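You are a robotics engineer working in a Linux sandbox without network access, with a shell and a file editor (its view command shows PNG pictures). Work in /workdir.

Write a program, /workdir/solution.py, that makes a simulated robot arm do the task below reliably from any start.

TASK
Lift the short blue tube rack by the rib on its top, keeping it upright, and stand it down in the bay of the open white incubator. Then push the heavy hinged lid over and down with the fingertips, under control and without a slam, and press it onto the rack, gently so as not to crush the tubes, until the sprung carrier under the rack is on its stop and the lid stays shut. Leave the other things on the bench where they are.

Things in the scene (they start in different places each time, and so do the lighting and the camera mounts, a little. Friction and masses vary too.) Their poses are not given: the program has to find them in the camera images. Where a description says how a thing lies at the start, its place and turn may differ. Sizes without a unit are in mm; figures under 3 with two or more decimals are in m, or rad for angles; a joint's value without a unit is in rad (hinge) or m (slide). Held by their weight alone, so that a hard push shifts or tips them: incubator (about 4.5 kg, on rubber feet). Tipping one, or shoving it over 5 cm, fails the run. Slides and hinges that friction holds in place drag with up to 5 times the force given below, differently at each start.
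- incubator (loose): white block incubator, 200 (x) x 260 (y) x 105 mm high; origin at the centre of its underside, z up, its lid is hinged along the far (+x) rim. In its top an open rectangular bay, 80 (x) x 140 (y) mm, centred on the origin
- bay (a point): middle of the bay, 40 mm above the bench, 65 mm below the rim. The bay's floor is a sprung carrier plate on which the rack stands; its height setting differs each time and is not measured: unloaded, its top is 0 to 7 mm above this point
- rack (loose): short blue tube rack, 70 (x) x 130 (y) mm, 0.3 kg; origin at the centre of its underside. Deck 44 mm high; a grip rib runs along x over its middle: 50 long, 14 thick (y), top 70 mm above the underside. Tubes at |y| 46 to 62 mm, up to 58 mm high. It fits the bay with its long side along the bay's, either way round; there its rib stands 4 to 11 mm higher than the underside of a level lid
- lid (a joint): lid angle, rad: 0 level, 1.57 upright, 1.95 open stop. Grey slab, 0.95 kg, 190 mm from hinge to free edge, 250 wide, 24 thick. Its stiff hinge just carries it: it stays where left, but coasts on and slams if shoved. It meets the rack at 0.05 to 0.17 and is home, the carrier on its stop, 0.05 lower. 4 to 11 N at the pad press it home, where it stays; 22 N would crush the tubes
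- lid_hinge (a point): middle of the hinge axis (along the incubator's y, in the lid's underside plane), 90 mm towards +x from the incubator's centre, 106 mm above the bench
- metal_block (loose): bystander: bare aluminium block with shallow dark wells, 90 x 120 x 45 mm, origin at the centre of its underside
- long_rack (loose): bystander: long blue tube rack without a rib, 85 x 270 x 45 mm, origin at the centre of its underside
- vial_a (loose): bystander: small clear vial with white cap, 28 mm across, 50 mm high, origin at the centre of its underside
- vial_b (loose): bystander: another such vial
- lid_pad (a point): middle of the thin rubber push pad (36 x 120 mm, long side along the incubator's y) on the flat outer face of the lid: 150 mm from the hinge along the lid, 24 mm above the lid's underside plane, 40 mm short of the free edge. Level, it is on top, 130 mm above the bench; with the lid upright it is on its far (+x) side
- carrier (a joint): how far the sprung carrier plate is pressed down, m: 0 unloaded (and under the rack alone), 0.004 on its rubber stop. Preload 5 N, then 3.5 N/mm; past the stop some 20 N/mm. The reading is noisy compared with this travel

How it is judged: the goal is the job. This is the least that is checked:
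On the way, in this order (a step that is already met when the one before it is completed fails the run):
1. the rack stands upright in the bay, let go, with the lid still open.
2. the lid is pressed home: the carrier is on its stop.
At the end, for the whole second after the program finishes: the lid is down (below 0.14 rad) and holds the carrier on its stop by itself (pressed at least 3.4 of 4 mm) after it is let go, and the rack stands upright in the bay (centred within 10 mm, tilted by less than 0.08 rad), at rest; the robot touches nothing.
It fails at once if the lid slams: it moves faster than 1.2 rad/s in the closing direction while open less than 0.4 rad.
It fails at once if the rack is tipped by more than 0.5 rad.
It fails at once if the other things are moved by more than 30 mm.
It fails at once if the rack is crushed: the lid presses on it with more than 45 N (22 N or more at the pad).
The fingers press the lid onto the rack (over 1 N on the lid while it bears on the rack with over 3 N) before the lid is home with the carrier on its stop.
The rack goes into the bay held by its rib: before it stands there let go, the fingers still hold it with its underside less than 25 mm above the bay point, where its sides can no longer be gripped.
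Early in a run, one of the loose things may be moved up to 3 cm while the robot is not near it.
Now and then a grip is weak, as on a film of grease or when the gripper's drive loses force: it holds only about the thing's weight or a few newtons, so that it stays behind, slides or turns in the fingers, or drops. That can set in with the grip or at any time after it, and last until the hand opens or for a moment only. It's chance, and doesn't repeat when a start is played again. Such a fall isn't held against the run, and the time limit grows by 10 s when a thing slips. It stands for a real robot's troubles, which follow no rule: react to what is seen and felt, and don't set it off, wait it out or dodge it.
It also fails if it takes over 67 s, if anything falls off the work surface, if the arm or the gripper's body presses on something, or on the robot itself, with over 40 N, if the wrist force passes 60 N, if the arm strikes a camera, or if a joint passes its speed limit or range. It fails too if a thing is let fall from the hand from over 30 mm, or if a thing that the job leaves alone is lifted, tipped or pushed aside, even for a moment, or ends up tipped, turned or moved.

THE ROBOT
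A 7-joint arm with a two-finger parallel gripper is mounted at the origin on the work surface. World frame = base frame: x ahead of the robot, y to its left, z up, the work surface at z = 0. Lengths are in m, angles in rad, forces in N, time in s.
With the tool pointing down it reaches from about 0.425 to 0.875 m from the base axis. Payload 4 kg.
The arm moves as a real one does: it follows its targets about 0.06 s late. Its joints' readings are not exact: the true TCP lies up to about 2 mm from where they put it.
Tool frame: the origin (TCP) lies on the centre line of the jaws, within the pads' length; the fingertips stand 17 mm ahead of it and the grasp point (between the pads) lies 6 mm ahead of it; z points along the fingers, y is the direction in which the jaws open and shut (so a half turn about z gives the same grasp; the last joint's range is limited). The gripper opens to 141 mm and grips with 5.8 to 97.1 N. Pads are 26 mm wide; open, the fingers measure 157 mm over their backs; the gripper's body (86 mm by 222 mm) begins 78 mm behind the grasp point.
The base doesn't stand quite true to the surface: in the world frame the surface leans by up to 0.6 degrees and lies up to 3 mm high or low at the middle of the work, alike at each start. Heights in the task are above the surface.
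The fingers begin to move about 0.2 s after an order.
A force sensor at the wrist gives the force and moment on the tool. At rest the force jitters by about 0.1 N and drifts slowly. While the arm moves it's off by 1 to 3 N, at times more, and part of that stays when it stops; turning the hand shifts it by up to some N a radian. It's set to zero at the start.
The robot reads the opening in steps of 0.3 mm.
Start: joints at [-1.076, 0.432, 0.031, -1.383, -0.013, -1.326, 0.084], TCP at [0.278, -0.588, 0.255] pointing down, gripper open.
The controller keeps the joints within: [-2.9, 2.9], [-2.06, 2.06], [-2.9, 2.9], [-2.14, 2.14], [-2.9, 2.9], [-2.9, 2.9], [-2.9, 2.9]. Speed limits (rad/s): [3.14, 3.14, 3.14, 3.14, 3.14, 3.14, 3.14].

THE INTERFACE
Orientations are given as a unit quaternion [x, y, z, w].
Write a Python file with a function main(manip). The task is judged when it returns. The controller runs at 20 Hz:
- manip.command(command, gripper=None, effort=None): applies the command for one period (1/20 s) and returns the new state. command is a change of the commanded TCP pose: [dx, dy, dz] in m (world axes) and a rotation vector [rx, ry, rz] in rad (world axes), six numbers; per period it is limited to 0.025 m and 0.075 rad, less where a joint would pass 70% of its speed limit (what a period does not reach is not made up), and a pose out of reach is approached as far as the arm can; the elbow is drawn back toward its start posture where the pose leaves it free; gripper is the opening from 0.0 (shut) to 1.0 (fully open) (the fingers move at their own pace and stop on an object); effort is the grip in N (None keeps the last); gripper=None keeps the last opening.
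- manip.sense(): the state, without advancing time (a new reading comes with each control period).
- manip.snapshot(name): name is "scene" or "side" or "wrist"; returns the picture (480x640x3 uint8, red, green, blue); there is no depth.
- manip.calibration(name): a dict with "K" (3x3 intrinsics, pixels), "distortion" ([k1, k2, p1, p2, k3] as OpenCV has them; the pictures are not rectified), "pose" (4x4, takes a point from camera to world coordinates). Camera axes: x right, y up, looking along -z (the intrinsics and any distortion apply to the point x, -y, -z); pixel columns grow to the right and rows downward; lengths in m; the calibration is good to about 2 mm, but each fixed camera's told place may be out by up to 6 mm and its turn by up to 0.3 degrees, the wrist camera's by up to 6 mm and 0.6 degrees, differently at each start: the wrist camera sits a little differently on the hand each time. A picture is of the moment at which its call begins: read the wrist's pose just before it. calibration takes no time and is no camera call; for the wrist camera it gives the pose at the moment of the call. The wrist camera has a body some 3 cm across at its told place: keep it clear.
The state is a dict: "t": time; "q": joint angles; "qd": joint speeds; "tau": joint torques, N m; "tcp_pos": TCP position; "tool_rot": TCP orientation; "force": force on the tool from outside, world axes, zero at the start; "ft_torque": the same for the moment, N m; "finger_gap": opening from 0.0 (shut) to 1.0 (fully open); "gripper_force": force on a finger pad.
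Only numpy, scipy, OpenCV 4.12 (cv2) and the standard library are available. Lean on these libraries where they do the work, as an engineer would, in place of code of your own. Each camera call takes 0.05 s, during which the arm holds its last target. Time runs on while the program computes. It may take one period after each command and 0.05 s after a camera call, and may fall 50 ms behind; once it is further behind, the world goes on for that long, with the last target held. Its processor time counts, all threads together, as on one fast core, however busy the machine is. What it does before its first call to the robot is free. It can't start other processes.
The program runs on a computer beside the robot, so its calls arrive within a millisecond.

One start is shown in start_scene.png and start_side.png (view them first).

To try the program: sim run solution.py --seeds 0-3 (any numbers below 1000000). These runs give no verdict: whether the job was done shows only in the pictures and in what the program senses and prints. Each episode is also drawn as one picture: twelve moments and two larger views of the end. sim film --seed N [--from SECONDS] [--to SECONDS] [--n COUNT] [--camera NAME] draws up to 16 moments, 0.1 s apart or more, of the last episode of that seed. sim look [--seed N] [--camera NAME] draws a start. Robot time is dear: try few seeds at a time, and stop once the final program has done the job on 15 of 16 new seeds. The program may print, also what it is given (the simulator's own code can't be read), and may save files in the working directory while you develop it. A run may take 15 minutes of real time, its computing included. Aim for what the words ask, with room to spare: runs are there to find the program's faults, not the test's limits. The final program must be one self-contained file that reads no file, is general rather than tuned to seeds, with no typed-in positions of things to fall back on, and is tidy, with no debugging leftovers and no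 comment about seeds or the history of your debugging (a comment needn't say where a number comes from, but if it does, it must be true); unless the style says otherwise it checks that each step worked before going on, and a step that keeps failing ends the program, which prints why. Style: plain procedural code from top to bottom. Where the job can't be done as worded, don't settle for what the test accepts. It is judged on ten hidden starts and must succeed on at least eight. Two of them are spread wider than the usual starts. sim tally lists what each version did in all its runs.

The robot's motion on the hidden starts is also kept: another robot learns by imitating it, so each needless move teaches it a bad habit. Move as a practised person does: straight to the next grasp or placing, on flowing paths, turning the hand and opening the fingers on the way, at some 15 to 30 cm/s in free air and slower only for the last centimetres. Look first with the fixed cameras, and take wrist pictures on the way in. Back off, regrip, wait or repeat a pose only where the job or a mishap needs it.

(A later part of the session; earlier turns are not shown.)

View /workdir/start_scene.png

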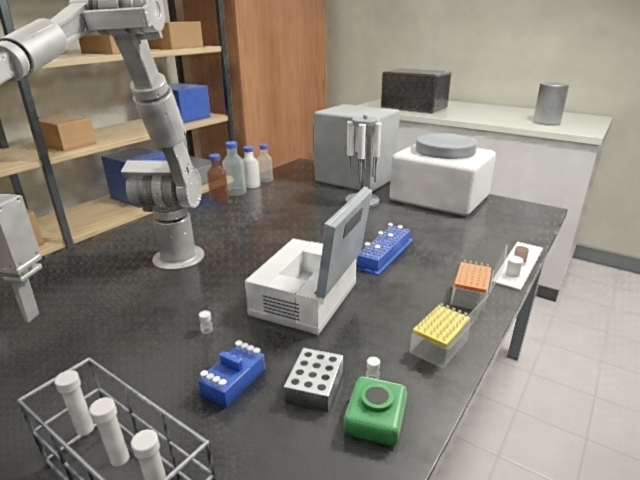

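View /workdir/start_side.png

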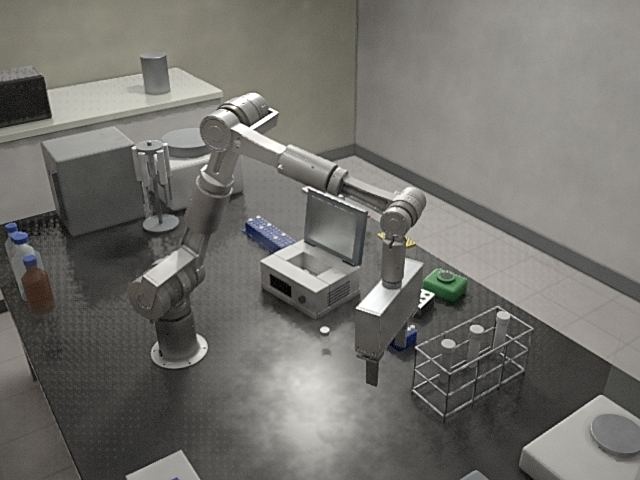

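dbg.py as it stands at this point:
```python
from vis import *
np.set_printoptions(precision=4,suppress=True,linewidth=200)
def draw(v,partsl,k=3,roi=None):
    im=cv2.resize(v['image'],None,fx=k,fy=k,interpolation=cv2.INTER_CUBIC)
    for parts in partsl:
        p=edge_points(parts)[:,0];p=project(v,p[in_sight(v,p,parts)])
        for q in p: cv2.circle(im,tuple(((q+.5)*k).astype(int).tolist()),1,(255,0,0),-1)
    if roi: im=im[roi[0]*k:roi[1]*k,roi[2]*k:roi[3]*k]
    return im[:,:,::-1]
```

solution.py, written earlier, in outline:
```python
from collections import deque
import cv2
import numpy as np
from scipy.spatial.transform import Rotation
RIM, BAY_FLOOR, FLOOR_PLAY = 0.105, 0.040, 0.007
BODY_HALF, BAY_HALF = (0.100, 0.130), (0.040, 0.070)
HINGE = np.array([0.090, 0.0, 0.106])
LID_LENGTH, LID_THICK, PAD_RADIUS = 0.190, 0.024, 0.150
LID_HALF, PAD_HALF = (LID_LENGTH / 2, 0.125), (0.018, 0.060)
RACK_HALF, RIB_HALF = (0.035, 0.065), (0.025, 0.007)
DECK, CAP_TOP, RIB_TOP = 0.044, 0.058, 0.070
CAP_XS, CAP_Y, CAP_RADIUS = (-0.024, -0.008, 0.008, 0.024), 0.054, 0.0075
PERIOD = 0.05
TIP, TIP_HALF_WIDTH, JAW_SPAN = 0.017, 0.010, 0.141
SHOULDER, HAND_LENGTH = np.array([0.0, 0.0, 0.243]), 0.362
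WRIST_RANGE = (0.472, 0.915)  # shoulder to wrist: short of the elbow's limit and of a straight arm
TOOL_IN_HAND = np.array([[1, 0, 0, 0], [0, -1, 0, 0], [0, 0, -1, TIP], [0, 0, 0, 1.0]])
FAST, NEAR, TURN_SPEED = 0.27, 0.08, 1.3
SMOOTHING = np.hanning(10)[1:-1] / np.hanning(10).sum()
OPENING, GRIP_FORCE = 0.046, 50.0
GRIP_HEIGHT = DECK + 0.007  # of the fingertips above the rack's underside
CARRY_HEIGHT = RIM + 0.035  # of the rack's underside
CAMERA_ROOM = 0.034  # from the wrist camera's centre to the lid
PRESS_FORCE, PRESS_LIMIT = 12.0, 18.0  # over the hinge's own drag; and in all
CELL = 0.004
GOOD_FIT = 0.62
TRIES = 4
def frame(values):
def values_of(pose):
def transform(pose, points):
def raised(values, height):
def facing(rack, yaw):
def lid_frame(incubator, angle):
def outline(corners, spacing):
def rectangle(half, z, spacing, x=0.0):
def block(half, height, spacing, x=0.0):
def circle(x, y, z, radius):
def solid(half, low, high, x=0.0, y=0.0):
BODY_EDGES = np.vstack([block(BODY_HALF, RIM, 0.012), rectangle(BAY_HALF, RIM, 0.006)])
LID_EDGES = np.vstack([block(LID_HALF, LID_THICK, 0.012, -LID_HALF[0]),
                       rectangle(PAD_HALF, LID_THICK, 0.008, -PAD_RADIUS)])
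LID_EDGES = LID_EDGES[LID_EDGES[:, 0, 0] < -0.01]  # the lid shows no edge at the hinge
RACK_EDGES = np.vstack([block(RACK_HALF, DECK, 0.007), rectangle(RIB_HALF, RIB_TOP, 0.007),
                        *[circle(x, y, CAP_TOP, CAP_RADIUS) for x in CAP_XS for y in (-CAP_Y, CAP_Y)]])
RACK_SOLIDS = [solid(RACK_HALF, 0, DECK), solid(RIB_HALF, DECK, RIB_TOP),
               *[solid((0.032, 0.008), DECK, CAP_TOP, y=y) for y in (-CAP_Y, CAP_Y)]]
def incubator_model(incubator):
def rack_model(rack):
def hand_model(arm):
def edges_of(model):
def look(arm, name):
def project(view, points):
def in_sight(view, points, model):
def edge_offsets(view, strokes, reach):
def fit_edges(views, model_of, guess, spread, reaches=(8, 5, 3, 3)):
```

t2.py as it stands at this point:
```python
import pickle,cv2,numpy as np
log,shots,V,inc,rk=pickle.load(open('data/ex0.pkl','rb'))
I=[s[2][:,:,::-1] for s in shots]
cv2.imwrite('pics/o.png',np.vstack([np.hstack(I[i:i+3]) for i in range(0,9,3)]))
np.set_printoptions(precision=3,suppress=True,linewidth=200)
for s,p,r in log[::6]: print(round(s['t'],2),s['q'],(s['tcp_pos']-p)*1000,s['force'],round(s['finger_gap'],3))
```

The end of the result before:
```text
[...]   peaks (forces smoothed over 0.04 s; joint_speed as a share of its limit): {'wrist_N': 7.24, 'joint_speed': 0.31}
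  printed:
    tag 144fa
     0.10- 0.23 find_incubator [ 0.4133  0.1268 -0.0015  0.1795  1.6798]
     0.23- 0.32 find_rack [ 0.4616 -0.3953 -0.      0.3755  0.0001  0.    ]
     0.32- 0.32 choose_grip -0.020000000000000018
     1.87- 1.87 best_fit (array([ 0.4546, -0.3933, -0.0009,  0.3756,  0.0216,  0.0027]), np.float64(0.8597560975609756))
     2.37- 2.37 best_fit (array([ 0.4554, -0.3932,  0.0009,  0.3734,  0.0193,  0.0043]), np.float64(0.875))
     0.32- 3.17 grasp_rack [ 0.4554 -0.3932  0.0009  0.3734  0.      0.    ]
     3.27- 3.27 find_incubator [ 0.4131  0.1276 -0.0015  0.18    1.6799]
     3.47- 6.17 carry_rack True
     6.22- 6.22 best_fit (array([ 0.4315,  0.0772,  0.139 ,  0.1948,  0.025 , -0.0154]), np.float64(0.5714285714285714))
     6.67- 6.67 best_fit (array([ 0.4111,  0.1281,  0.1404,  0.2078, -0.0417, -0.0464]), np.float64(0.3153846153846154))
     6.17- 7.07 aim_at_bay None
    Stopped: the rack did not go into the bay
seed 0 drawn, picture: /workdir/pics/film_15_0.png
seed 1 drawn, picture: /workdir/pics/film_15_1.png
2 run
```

```bash
cd /workdir; cat > dbg.py <<'E'
from solution import *
import pickle,sys,glob
np.set_printoptions(precision=4,suppress=True,linewidth=200)
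def load(t): return pickle.load(open(f'data/r_{t}.pkl','rb'))
def draw(v,models,k=3,roi=None):
    im=cv2.resize(v['picture'],None,fx=k,fy=k,interpolation=cv2.INTER_CUBIC)
    for m in models:
        p=edges_of(m)[:,0];p=project(v,p[in_sight(v,p,sum(models,[]))])
        for q in p: cv2.circle(im,tuple(((q+.5)*k).astype(int).tolist()),2,(255,0,0),-1)
    if roi: im=im[roi[0]*k:roi[1]*k,roi[2]*k:roi[3]*k]
    return im[:,:,::-1]
E
cat > t4.py <<'E'
from dbg import *
o=[]
for t in('83c83','144fa'):
    L,S,E=load(t)
    for n,t0,t1,i,r in E:
        if n=='best_fit' and 5.5<t0<6.8 and len(r[0])==6: o.append(draw(S[i-1][2],[rack_model(r[0])],2,(0,400,0,640)))
o.append(draw(load('83c83')[1][-1][2],[],2,(0,400,0,640)))
cv2.imwrite('pics/o.png',np.vstack([np.hstack(o[:2]),np.hstack(o[2:4])]))
L,S,E=load('83c83')
for s,p in L:
    if 5.5<s['t']<7.6 or s['t']>9.2:
        T=frame(s['tcp_pos']);T[:3,:3]=Rotation.from_quat(s['tool_rot']).as_matrix();h=values_of(T@np.linalg.inv(TOOL_IN_HAND))
        print(round(s['t'],2),h[:3],(1000*(h-p)).round(1),s['force'].round(1),round(s['finger_gap']*141,1),round(s['gripper_force']))
E
python3 t4.py
```

View /workdir/pics/o.png

View /workdir/pics/film_15_0.png

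```text
5.53 [ 0.5083 -0.1351  0.1915] [-1.4 -9.3  0.2  7.6  0.5  0.2] [-0.9  0.5 -2.9] 13.8 50
5.58 [ 0.5102 -0.1245  0.1914] [ -1.8 -10.3   0.2   5.6   0.5  -0. ] [-1.7 -0.6 -3.2] 13.8 50
5.62 [ 0.5121 -0.1138  0.1914] [ -2.2 -11.3   0.1   3.1   0.6   0. ] [-1.8 -0.1 -3.6] 13.8 50
5.67 [ 0.5141 -0.1029  0.1913] [ -2.5 -12.    0.1   0.9   0.6   0.3] [-0.4 -0.4 -3.1] 13.8 50
5.72 [ 0.5162 -0.0918  0.1913] [ -2.7 -12.6   0.   -1.1   0.6   0.7] [-0.4 -1.4 -3. ] 13.8 50
5.78 [ 0.5183 -0.0805  0.1912] [ -3.  -13.1   0.   -2.9   0.5   1.2] [-0.5 -1.4 -3.4] 13.8 50
5.83 [ 0.5202 -0.0693  0.1913] [ -3.5 -13.5   0.   -4.2   0.4   1.1] [-0.5 -1.3 -3.5] 13.8 50
5.92 [ 0.523  -0.0512  0.1913] [-2.8 -6.8  0.2  6.7 -0.1  2.7] [ 1.4  2.1 -2.5] 13.8 50
5.97 [ 0.5226 -0.0493  0.1914] [ -5.3 -15.    0.8  -3.2   2.1  -0.7] [-1.1 -0.1 -2.3] 13.8 50
6.03 [ 0.5223 -0.0463  0.1914] [ -7.4 -20.    2.1 -15.9   5.6  -9.1] [-7.8 -4.9  1. ] 13.8 50
6.08 [ 0.525  -0.0358  0.1902] [ -6.  -15.    3.2 -10.1   5.5  -2.9] [-1.7  6.1 -3. ] 13.6 50
6.12 [ 0.5282 -0.0255  0.1887] [-3.5 -7.4  4.7 -8.7  4.4  0.5] [-2.4  0.1 -3.8] 13.6 50
6.17 [ 0.5329 -0.0153  0.1867] [ 0.8  1.9  6.4  3.1 -1.5  4.5] [-1.8  2.1 -0.8] 13.6 50
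6.22 [ 0.537  -0.0103  0.1833] [ 4.7  6.9  7.   9.3 -9.   9.2] [ 1.5  4.2 -2.2] 13.6 50
6.28 [ 0.5366 -0.0124  0.179 ] [ 4.3  5.   6.7  7.6 -8.5  5.7] [-1.5  0.3 -3.1] 13.6 50
6.33 [ 0.5349 -0.0156  0.1742] [ 2.7  1.7  5.8  3.7 -5.5  1.8] [-1.6 -1.3 -2.9] 13.6 50
6.38 [ 0.5329 -0.0184  0.1695] [ 0.7 -1.   5.  -0.9 -1.  -0.8] [-0.6 -0.5 -4.4] 13.6 50
6.42 [ 0.5315 -0.0208  0.1649] [-0.7 -3.4  4.3 -5.4  2.  -1.9] [-2.9 -0.5 -4.9] 13.6 50
6.47 [ 0.5318 -0.0229  0.1607] [-0.5 -5.5  4.  -9.5  1.3 -1.7] [-1.6 -0.  -3.7] 13.6 50
6.53 [ 0.5322 -0.0243  0.1568] [-0.1 -6.9  4.1 -7.4 -0.4 -1.8] [-2.   0.5 -1.4] 13.6 50
6.58 [ 0.5326 -0.0235  0.1531] [ 0.4 -6.2  4.3 -7.3 -1.5 -1.8] [-1.4 -0.8 -3.7] 13.6 50
6.62 [ 0.5326 -0.0221  0.149 ] [ 0.3 -4.7  4.1 -5.8 -1.2 -1.6] [-1.5 -0.5 -3.8] 13.6 50
6.67 [ 0.5325 -0.0202  0.145 ] [ 0.2 -2.8  4.1 -3.1 -0.4 -1.4] [-1.2 -0.7 -3.4] 13.6 50
6.72 [ 0.5327 -0.0179  0.1411] [ 0.5 -0.5  4.1  0.5 -0.3 -0.8] [-0.7 -0.8 -3.3] 13.6 50
6.78 [ 0.5331 -0.0157  0.1372] [ 0.9  1.7  4.1  4.  -1.1 -0.4] [-1.  -0.8 -4. ] 13.6 50
6.83 [ 0.5329 -0.0143  0.1336] [ 0.6  3.1  4.4 -1.5 -0.7 -1.3] [-1.5 -1.3  1.3] 13.6 50
6.88 [ 0.5328 -0.0144  0.1299] [ 0.5  3.   4.6 -1.  -1.  -0.8] [-1.3 -1.4 -2. ] 13.6 50
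6.92 [ 0.533  -0.0146  0.1258] [ 0.7  2.8  4.3 -0.2 -1.2  0.4] [-1.4  0.1 -3.5] 13.6 50
6.97 [ 0.5328 -0.0151  0.1219] [ 0.6  2.2  4.   0.1 -0.9  0.9] [-0.9 -0.1 -3.6] 13.6 50
7.03 [ 0.5325 -0.0158  0.1183] [ 0.3  1.5  3.4  0.1 -0.2  0.9] [-0.9 -0.4 -4.2] 13.6 50
7.08 [ 0.5323 -0.0166  0.1152] [ 0.   0.8  2.7 -0.2  0.3  0.7] [-1.1 -0.3 -3.9] 13.6 50
7.12 [ 0.5322 -0.0173  0.1128] [-0.1  0.1  2.  -0.7  0.4  0.5] [-1.4 -0.3 -3.9] 13.6 50
7.17 [ 0.5321 -0.0177  0.1113] [-0.2 -0.4  1.7 -1.4  0.7  0.7] [-3.   1.5  0.9] 13.6 50
7.22 [ 0.5321 -0.0176  0.1107] [-0.2 -0.2  1.1 -0.5  0.5  0.3] [-3.3  0.5  3.1] 13.6 50
7.28 [ 0.532  -0.0174  0.1106] [-0.2 -0.1  0.9  0.7  0.2 -0.3] [-3.4  0.3  3.5] 13.6 50
7.33 [ 0.5319 -0.0176  0.1103] [-0.3 -0.2  0.7  0.3 -0.1 -0. ] [-3.1  0.7  4.2] 13.6 50
7.38 [ 0.5319 -0.0176  0.1101] [-0.4 -0.2  0.5  0.3 -0.2  0.2] [-2.7  0.8  4.9] 13.6 50
7.42 [ 0.5321 -0.0178  0.1095] [-0.2 -0.4 -0.1  0.5 -0.9  0.2] [-1.1  0.  -0.1] 16.9 0
7.47 [ 0.532  -0.0181  0.109 ] [-0.3 -0.7 -0.6 -0.  -0.8  0.1] [-0.9 -0.2  0. ] 22.4 0
7.53 [ 0.5314 -0.0183  0.1086] [-0.8 -0.9 -1.2 -0.5  0.6 -0.2] [-0.9 -0.1 -0.4] 29.1 0
7.58 [ 0.5316 -0.0183  0.1088] [-0.6 -0.9 -1.9 -0.8  0.3  0.1] [-0.8 -0.  -1. ] 36.0 0
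9.22 [ 0.7152 -0.0586  0.3019] [ -1.8  -3.2  11.8  -5.9 -15.1  -0.8] [-1.6 -2.1  0.6] 0.6 0
9.28 [ 0.7163 -0.055   0.2931] [  0.5   0.2  12.    0.3 -23.    0.9] [-0.3  0.4  1.7] 0.6 0
9.32 [ 0.7157 -0.0515  0.2828] [  1.1   3.4  10.8   5.7 -23.3   0.6] [-0.5 -0.1  0.8] 0.6 0
9.38 [ 0.7146 -0.0479  0.2719] [  1.1   6.8   8.8  11.3 -16.1   1.9] [-1.6  2.1 -0.9] 0.6 0
9.43 [ 0.714  -0.0475  0.2627] [  1.8   7.    8.4  11.8 -19.8   2.9] [0.5 1.4 1.9] 0.6 0
9.47 [ 0.7118 -0.0493  0.2544] [  0.9   4.9   7.7   8.4 -14.5   0.2] [-0.8 -1.1  1.7] 0.6 0
9.53 [ 0.7107 -0.0508  0.246 ] [ 1.6  3.1  5.1  5.4 -9.4 -0.2] [ 0.7 -0.2 -2.4] 0.6 0
9.57 [ 0.7086 -0.0521  0.2405] [1.8 1.4 2.9 3.2 1.4 0.3] [ 0.7 -0.4 -0.9] 0.6 0
9.62 [ 0.7059 -0.0537  0.2364] [ 1.9 -0.8 -0.4  0.2  6.6  0.5] [ 0.8 -0.4  0.5] 0.6 0
9.68 [ 0.703  -0.0554  0.2336] [ 2.2 -3.  -4.3 -3.   9.6  0.8] [-0.2 -0.7 -1.2] 0.6 0
9.72 [ 0.6998 -0.057   0.234 ] [ 2.4 -5.3 -5.9 -6.6  9.7 -1.4] [-1.  -1.8 -1.7] 0.6 0
9.78 [ 0.6968 -0.056   0.2365] [ 2.9 -4.9 -5.5 -5.6  8.1 -0.9] [-0.9 -1.1  0.7] 0.6 0
9.82 [ 0.6937 -0.054   0.2397] [ 3.5 -3.7 -4.4 -3.7  5.5  0.5] [-0.3 -0.1 -0.1] 0.6 0
9.88 [ 0.6904 -0.0523  0.2431] [ 3.9 -2.7 -3.  -2.5  2.9  0.6] [-1.2  0.   0.7] 0.6 0
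9.93 [ 0.6892 -0.0517  0.2449] [ 6.5 -2.8 -3.1  1.5 -5.8  1. ] [ 8.4 -2.5 -8.7] 0.6 5
9.97 [ 0.686  -0.051   0.2462] [ 7.1 -2.8 -3.6  3.9 -7.1  2.4] [ 5.1 -2.2 -8.5] 0.6 4
10.03 [ 0.6817 -0.0502  0.248 ] [ 6.7 -2.8 -3.5  1.  -5.6  2.4] [ 5.7 -1.  -9.5] 0.6 4
10.07 [ 0.6774 -0.0493  0.2499] [ 6.4 -2.6 -3.2  0.2 -4.5  1.3] [ 5.4 -1.9 -7.8] 0.6 4
10.12 [ 0.6732 -0.0483  0.2519] [ 6.3 -2.4 -2.8  0.4 -3.7  1. ] [ 6.1 -2.  -7.9] 0.6 4
10.18 [ 0.6688 -0.0473  0.2537] [ 6.4 -2.3 -2.4  0.2 -2.5  0.7] [ 6.  -2.  -6.8] 0.6 4
10.22 [ 0.6641 -0.0463  0.2554] [ 6.7 -2.2 -2.1  0.  -0.6  0.4] [ 5.4 -1.9 -6.2] 0.6 4
10.28 [ 0.6591 -0.0452  0.2569] [ 7.2 -2.2 -2.  -0.4  2.2  0.1] [ 5.9 -3.1 -6.1] 0.6 4
10.32 [ 0.6536 -0.044   0.2584] [ 7.8 -2.2 -1.7 -1.2  5.4 -0.3] [ 7.1 -2.7 -5.9] 0.6 4
10.38 [ 0.6475 -0.0427  0.2598] [ 8.4 -2.1 -1.3 -1.7  8.4 -0.6] [ 6.8 -2.9 -5.7] 0.6 4
10.43 [ 0.6409 -0.0413  0.2613] [ 8.8 -2.  -0.7 -1.4 10.7 -0.6] [ 6.9 -2.3 -4.5] 0.6 3
10.47 [ 0.6337 -0.0397  0.2626] [ 9.1 -1.9  0.2 -1.  12.1 -0.5] [ 6.8 -2.3 -3.4] 0.6 3
10.53 [ 0.6262 -0.0381  0.2637] [ 9.3 -1.7  1.1 -0.6 12.7 -0.5] [ 6.1 -2.4 -2.7] 0.6 3
10.57 [ 0.6186 -0.0365  0.2642] [ 9.3 -1.6  1.9 -0.2 13.  -0.4] [ 5.5 -2.4 -2.1] 0.6 3
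10.62 [ 0.6109 -0.0349  0.2642] [ 9.3 -1.4  2.6  0.1 13.2 -0.4] [ 6.2 -2.5 -2. ] 0.6 3
10.68 [ 0.6031 -0.0333  0.2637] [ 9.2 -1.3  3.1  0.3 13.4 -0.3] [ 5.7 -2.2 -0.6] 0.6 3
10.72 [ 0.5954 -0.0318  0.2627] [ 9.1 -1.2  3.6  0.4 13.7 -0.3] [ 5.7 -2.2 -1.3] 0.6 3
10.78 [ 0.5878 -0.0302  0.2612] [ 9.  -1.1  3.9  0.6 14.  -0.2] [ 4.1 -2.3 -0.7] 0.6 2
10.82 [ 0.5803 -0.0288  0.2593] [ 8.9 -1.   4.3  0.6 14.3 -0.2] [ 4.5 -2.6 -1.2] 0.6 2
10.88 [ 0.5728 -0.0273  0.2571] [ 8.7 -0.9  4.7  0.4 14.6 -0.2] [ 4.3 -1.8 -0.5] 0.6 2
10.93 [ 0.5655 -0.0259  0.2544] [ 8.5 -0.9  5.  -0.7 14.8 -0.5] [ 4.6 -2.  -0.6] 0.6 2
10.97 [ 0.5583 -0.0245  0.2513] [ 8.2 -0.8  5.3 -2.8 14.9 -1. ] [ 4.  -1.6  0.3] 0.6 2
11.03 [ 0.5513 -0.0232  0.248 ] [ 7.8 -0.8  5.6 -4.3 15.  -1.3] [ 3.8 -1.5  1. ] 0.6 2
11.07 [ 0.5446 -0.0219  0.2444] [ 7.3 -0.7  5.7 -3.9 14.8 -1.1] [ 3.2 -0.6 -0.4] 0.6 2
11.12 [ 0.5383 -0.0208  0.2406] [ 6.7 -0.6  5.8 -3.1 14.4 -0.9] [ 2.3 -1.1  0.8] 0.6 2
11.18 [ 0.5325 -0.0196  0.2366] [ 6.1 -0.5  5.7 -2.1 13.9 -0.7] [ 1.4 -0.3  0.3] 0.6 2
11.22 [ 0.5271 -0.0186  0.2327] [ 5.5 -0.3  5.6 -0.9 13.3 -0.6] [ 2.4 -0.3  0.9] 0.6 1
11.28 [ 0.5223 -0.0177  0.2287] [ 4.9 -0.2  5.4  0.4 12.7 -0.5] [ 1.5 -0.6  1.4] 0.6 1
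11.32 [ 0.5179 -0.0168  0.2248] [ 4.5 -0.1  5.2  0.8 12.  -0.4] [ 1. -1.  1.] 0.6 1
11.38 [ 0.514  -0.0161  0.221 ] [ 4.  -0.   5.   0.9 11.4 -0.4] [ 1.8 -1.3  0.8] 0.6 1
11.43 [ 0.5104 -0.0154  0.2174] [ 3.7  0.1  4.8  0.9 10.8 -0.2] [ 1.9 -1.5 -0.2] 0.6 1
11.47 [ 0.5072 -0.0148  0.2138] [ 3.3  0.1  4.5  0.8 10.2 -0.1] [ 1.8 -0.6 -0.4] 0.6 1
11.53 [ 0.5042 -0.0143  0.2104] [3.  0.2 4.3 0.7 9.4 0.2] [ 1.2 -0.8  0.5] 0.6 1
11.57 [ 0.5015 -0.0138  0.2071] [2.7 0.2 4.1 0.5 8.3 0.4] [ 1.3 -0.5  1.3] 0.6 1
11.62 [ 0.4991 -0.0133  0.2039] [2.4 0.3 3.9 0.4 6.8 0.5] [ 1.  -0.8  1.8] 0.6 1
11.68 [ 0.4967 -0.0129  0.2008] [2.  0.3 3.6 0.5 5.3 0.4] [ 1.  -1.2  1.8] 0.6 1
11.72 [ 0.4943 -0.0125  0.1978] [1.5 0.4 3.3 0.9 4.2 0.1] [ 1.  -1.   1.9] 0.6 1
11.78 [ 0.4923 -0.0121  0.1948] [ 1.1  0.4  3.   1.4  3.3 -0.4] [ 0.9 -0.8  1.6] 0.6 1
11.82 [ 0.4905 -0.0118  0.1921] [ 0.8  0.5  2.7  1.9  2.6 -0.9] [ 0.4 -0.6  1.6] 0.6 1
11.88 [ 0.489  -0.0115  0.1895] [ 0.7  0.5  2.5  2.5  2.2 -1.3] [ 0.4 -0.9  1. ] 0.6 1
11.93 [ 0.4876 -0.0112  0.1871] [ 0.6  0.5  2.4  2.7  2.  -1.4] [ 1.1 -1.   1.5] 0.6 1
11.97 [ 0.4864 -0.011   0.1848] [ 0.5  0.5  2.2  2.2  1.8 -1.1] [ 1.1 -0.9  0.9] 0.6 1
12.03 [ 0.4853 -0.0108  0.1827] [ 0.4  0.5  2.1  1.6  1.6 -0.7] [ 0.7 -0.5  0.9] 0.6 1
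12.07 [ 0.4843 -0.0106  0.1808] [ 0.4  0.5  2.2  1.2  1.2 -0.4] [1.  0.3 1.1] 0.6 1
12.12 [ 0.4835 -0.0105  0.179 ] [ 0.5  0.5  2.3  1.   0.7 -0.3] [ 1.1 -0.5  1.3] 0.6 1
12.18 [ 0.4827 -0.0103  0.1773] [ 0.5  0.5  2.4  0.9  0.1 -0.2] [ 0.9 -0.4  1.1] 0.6 1
12.22 [ 0.4819 -0.0102  0.1757] [ 0.5  0.4  2.6  0.7 -0.3 -0.1] [ 0.5 -0.   1.6] 0.6 1
12.28 [ 0.481  -0.0101  0.1741] [ 0.4  0.4  2.8  0.5 -0.7  0. ] [0.5 0.1 1.1] 0.6 1
12.32 [ 0.4803 -0.01    0.1726] [ 0.4  0.4  2.9  0.3 -1.1  0.4] [0.5 0.5 1.3] 0.6 1
12.38 [ 0.4796 -0.01    0.1712] [ 0.3  0.3  3.1  0.1 -1.5  0.6] [0.3 0.5 0.9] 0.6 1
12.43 [ 0.4789 -0.0099  0.1698] [ 0.3  0.2  3.3 -0.1 -2.   0.9] [0.2 0.9 1.4] 0.6 1
12.47 [ 0.4783 -0.0098  0.1682] [ 0.3  0.2  3.2 -0.2 -1.9  1. ] [-0.2  1.1  2.1] 0.6 1
12.53 [ 0.4777 -0.0098  0.1665] [ 0.2  0.1  3.  -0.3 -1.3  1. ] [-0.1  1.4  1.5] 0.6 1
12.57 [ 0.477  -0.0098  0.1647] [ 0.   0.1  2.8 -0.4 -0.7  0.8] [-0.1  1.4  1.8] 0.6 1
12.62 [ 0.4763 -0.0097  0.1629] [-0.1 -0.   2.5 -0.5 -0.   0.6] [-0.4  1.1  1.8] 0.6 1
12.68 [ 0.4757 -0.0097  0.1612] [-0.2 -0.1  2.3 -0.6  0.5  0.4] [-0.7  0.9  1.6] 0.6 1
12.72 [ 0.4752 -0.0097  0.1595] [-0.3 -0.2  2.1 -0.7  0.9  0.3] [-0.8  1.1  2. ] 0.6 1
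12.78 [ 0.4746 -0.0097  0.1578] [-0.3 -0.3  2.  -0.8  1.2  0.1] [-0.9  1.2  1.5] 0.6 1
12.82 [ 0.4742 -0.0097  0.1561] [-0.4 -0.4  1.9 -0.8  1.4  0. ] [-0.9  1.1  1.8] 0.6 1
12.88 [ 0.4737 -0.0096  0.1546] [-0.4 -0.4  1.8 -0.8  1.5 -0. ] [-1.4  1.5  3.1] 0.6 1
12.93 [ 0.4733 -0.0095  0.1531] [-0.3 -0.4  1.9 -0.8  1.5 -0. ] [-1.4  1.2  3.9] 0.6 2
12.97 [ 0.4729 -0.0094  0.1516] [-0.3 -0.3  2.  -0.7  1.5 -0. ] [-1.3  1.4  5.1] 0.6 2
13.03 [ 0.4725 -0.0094  0.1502] [-0.3 -0.3  2.  -0.7  1.6 -0.1] [-1.3  1.1  5.8] 0.6 3
13.07 [ 0.4722 -0.0093  0.1489] [-0.3 -0.3  2.1 -0.5  1.6 -0.1] [-1.   1.8  6.7] 0.6 3
13.12 [ 0.4719 -0.0092  0.1477] [-0.3 -0.3  2.2 -0.4  1.5 -0.2] [-1.6  1.8  8.6] 0.6 4
13.18 [ 0.4716 -0.0092  0.1467] [-0.3 -0.4  2.4  2.2  1.5 -0. ] [-1.5  1.9  9.5] 0.6 5
13.22 [ 0.4714 -0.0092  0.1459] [-0.2 -0.4  2.6  3.2  1.4 -0. ] [-1.5  1.7 12.4] 0.6 6
13.28 [ 0.4713 -0.0092  0.1454] [-0.1 -0.4  2.9  3.3  1.3 -0.2] [-1.2  2.1 13.9] 0.6 7
13.32 [ 0.4712 -0.0091  0.145 ] [-0.2 -0.4  2.4  3.3  1.2 -0.2] [-1.5  1.8 15.5] 0.6 8
13.38 [ 0.4712 -0.0091  0.1449] [-0.3 -0.4  1.9  3.1  1.1 -0.3] [-1.6  2.  16.1] 0.6 8
13.43 [ 0.4712 -0.0091  0.1449] [-0.3 -0.4  1.   2.9  0.9 -0.3] [-1.3  1.9 15.6] 0.6 8
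13.47 [ 0.4712 -0.0091  0.1449] [-0.3 -0.4 -0.9  2.7  0.7 -0.3] [-1.2  1.6 14.9] 0.6 7
13.53 [ 0.4712 -0.0091  0.145 ] [-0.3 -0.4 -4.   2.5  0.5 -0.3] [-1.2  1.4 12.6] 0.6 6
13.57 [ 0.4709 -0.0092  0.1454] [-0.6 -0.4 -8.5  2.1  1.5 -0.6] [ 1.2 -0.3 -1.2] 0.6 0
13.62 [ 0.4684 -0.0096  0.148 ] [ -3.1  -0.8 -12.4   0.1   7.9  -2.3] [-2.7 -0.1 -3. ] 0.6 0
13.68 [ 0.4677 -0.0101  0.1543] [ -3.7  -1.3 -14.2  -1.9   9.7  -2.7] [-1.3  0.  -1.1] 0.6 0
13.72 [ 0.4686 -0.0105  0.1631] [ -2.9  -1.7 -14.6  -3.4   7.8  -2. ] [-2.2 -0.1 -0.7] 0.6 0
13.78 [ 0.4695 -0.0108  0.173 ] [ -1.9  -2.  -14.3  -4.7   5.7  -1.1] [-1.2 -0.8  0.8] 0.6 0
13.82 [ 0.4703 -0.011   0.1832] [ -1.2  -2.2 -12.9  -5.5   3.7  -0.3] [-2.  -0.8  0.3] 0.6 0
13.88 [ 0.471  -0.0109  0.1926] [ -0.5  -2.1 -10.6  -5.8   1.9   0.6] [-1.7 -0.4  0.8] 0.6 0
13.93 [ 0.4714 -0.0106  0.2005] [ 0.  -1.8 -7.8 -5.6  0.6  1.2] [-1.2 -1.3  1.7] 0.6 0
13.97 [ 0.4717 -0.01    0.2063] [ 0.3 -1.3 -4.8 -5.1 -0.2  1.5] [-2.  -0.3  2.7] 0.6 0
14.03 [ 0.472  -0.0094  0.2101] [ 0.6 -0.7 -2.2 -3.9 -1.2  1.3] [-1.5 -0.6  1.2] 0.6 0
14.07 [ 0.4722 -0.0087  0.2122] [ 0.7  0.  -0.4 -2.3 -1.8  1.1] [-0.8  0.   1.2] 0.6 0
14.12 [ 0.4722 -0.008   0.213 ] [ 0.7  0.7  0.4 -0.6 -1.9  0.8] [-1.1 -0.1  0.4] 0.6 0
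```

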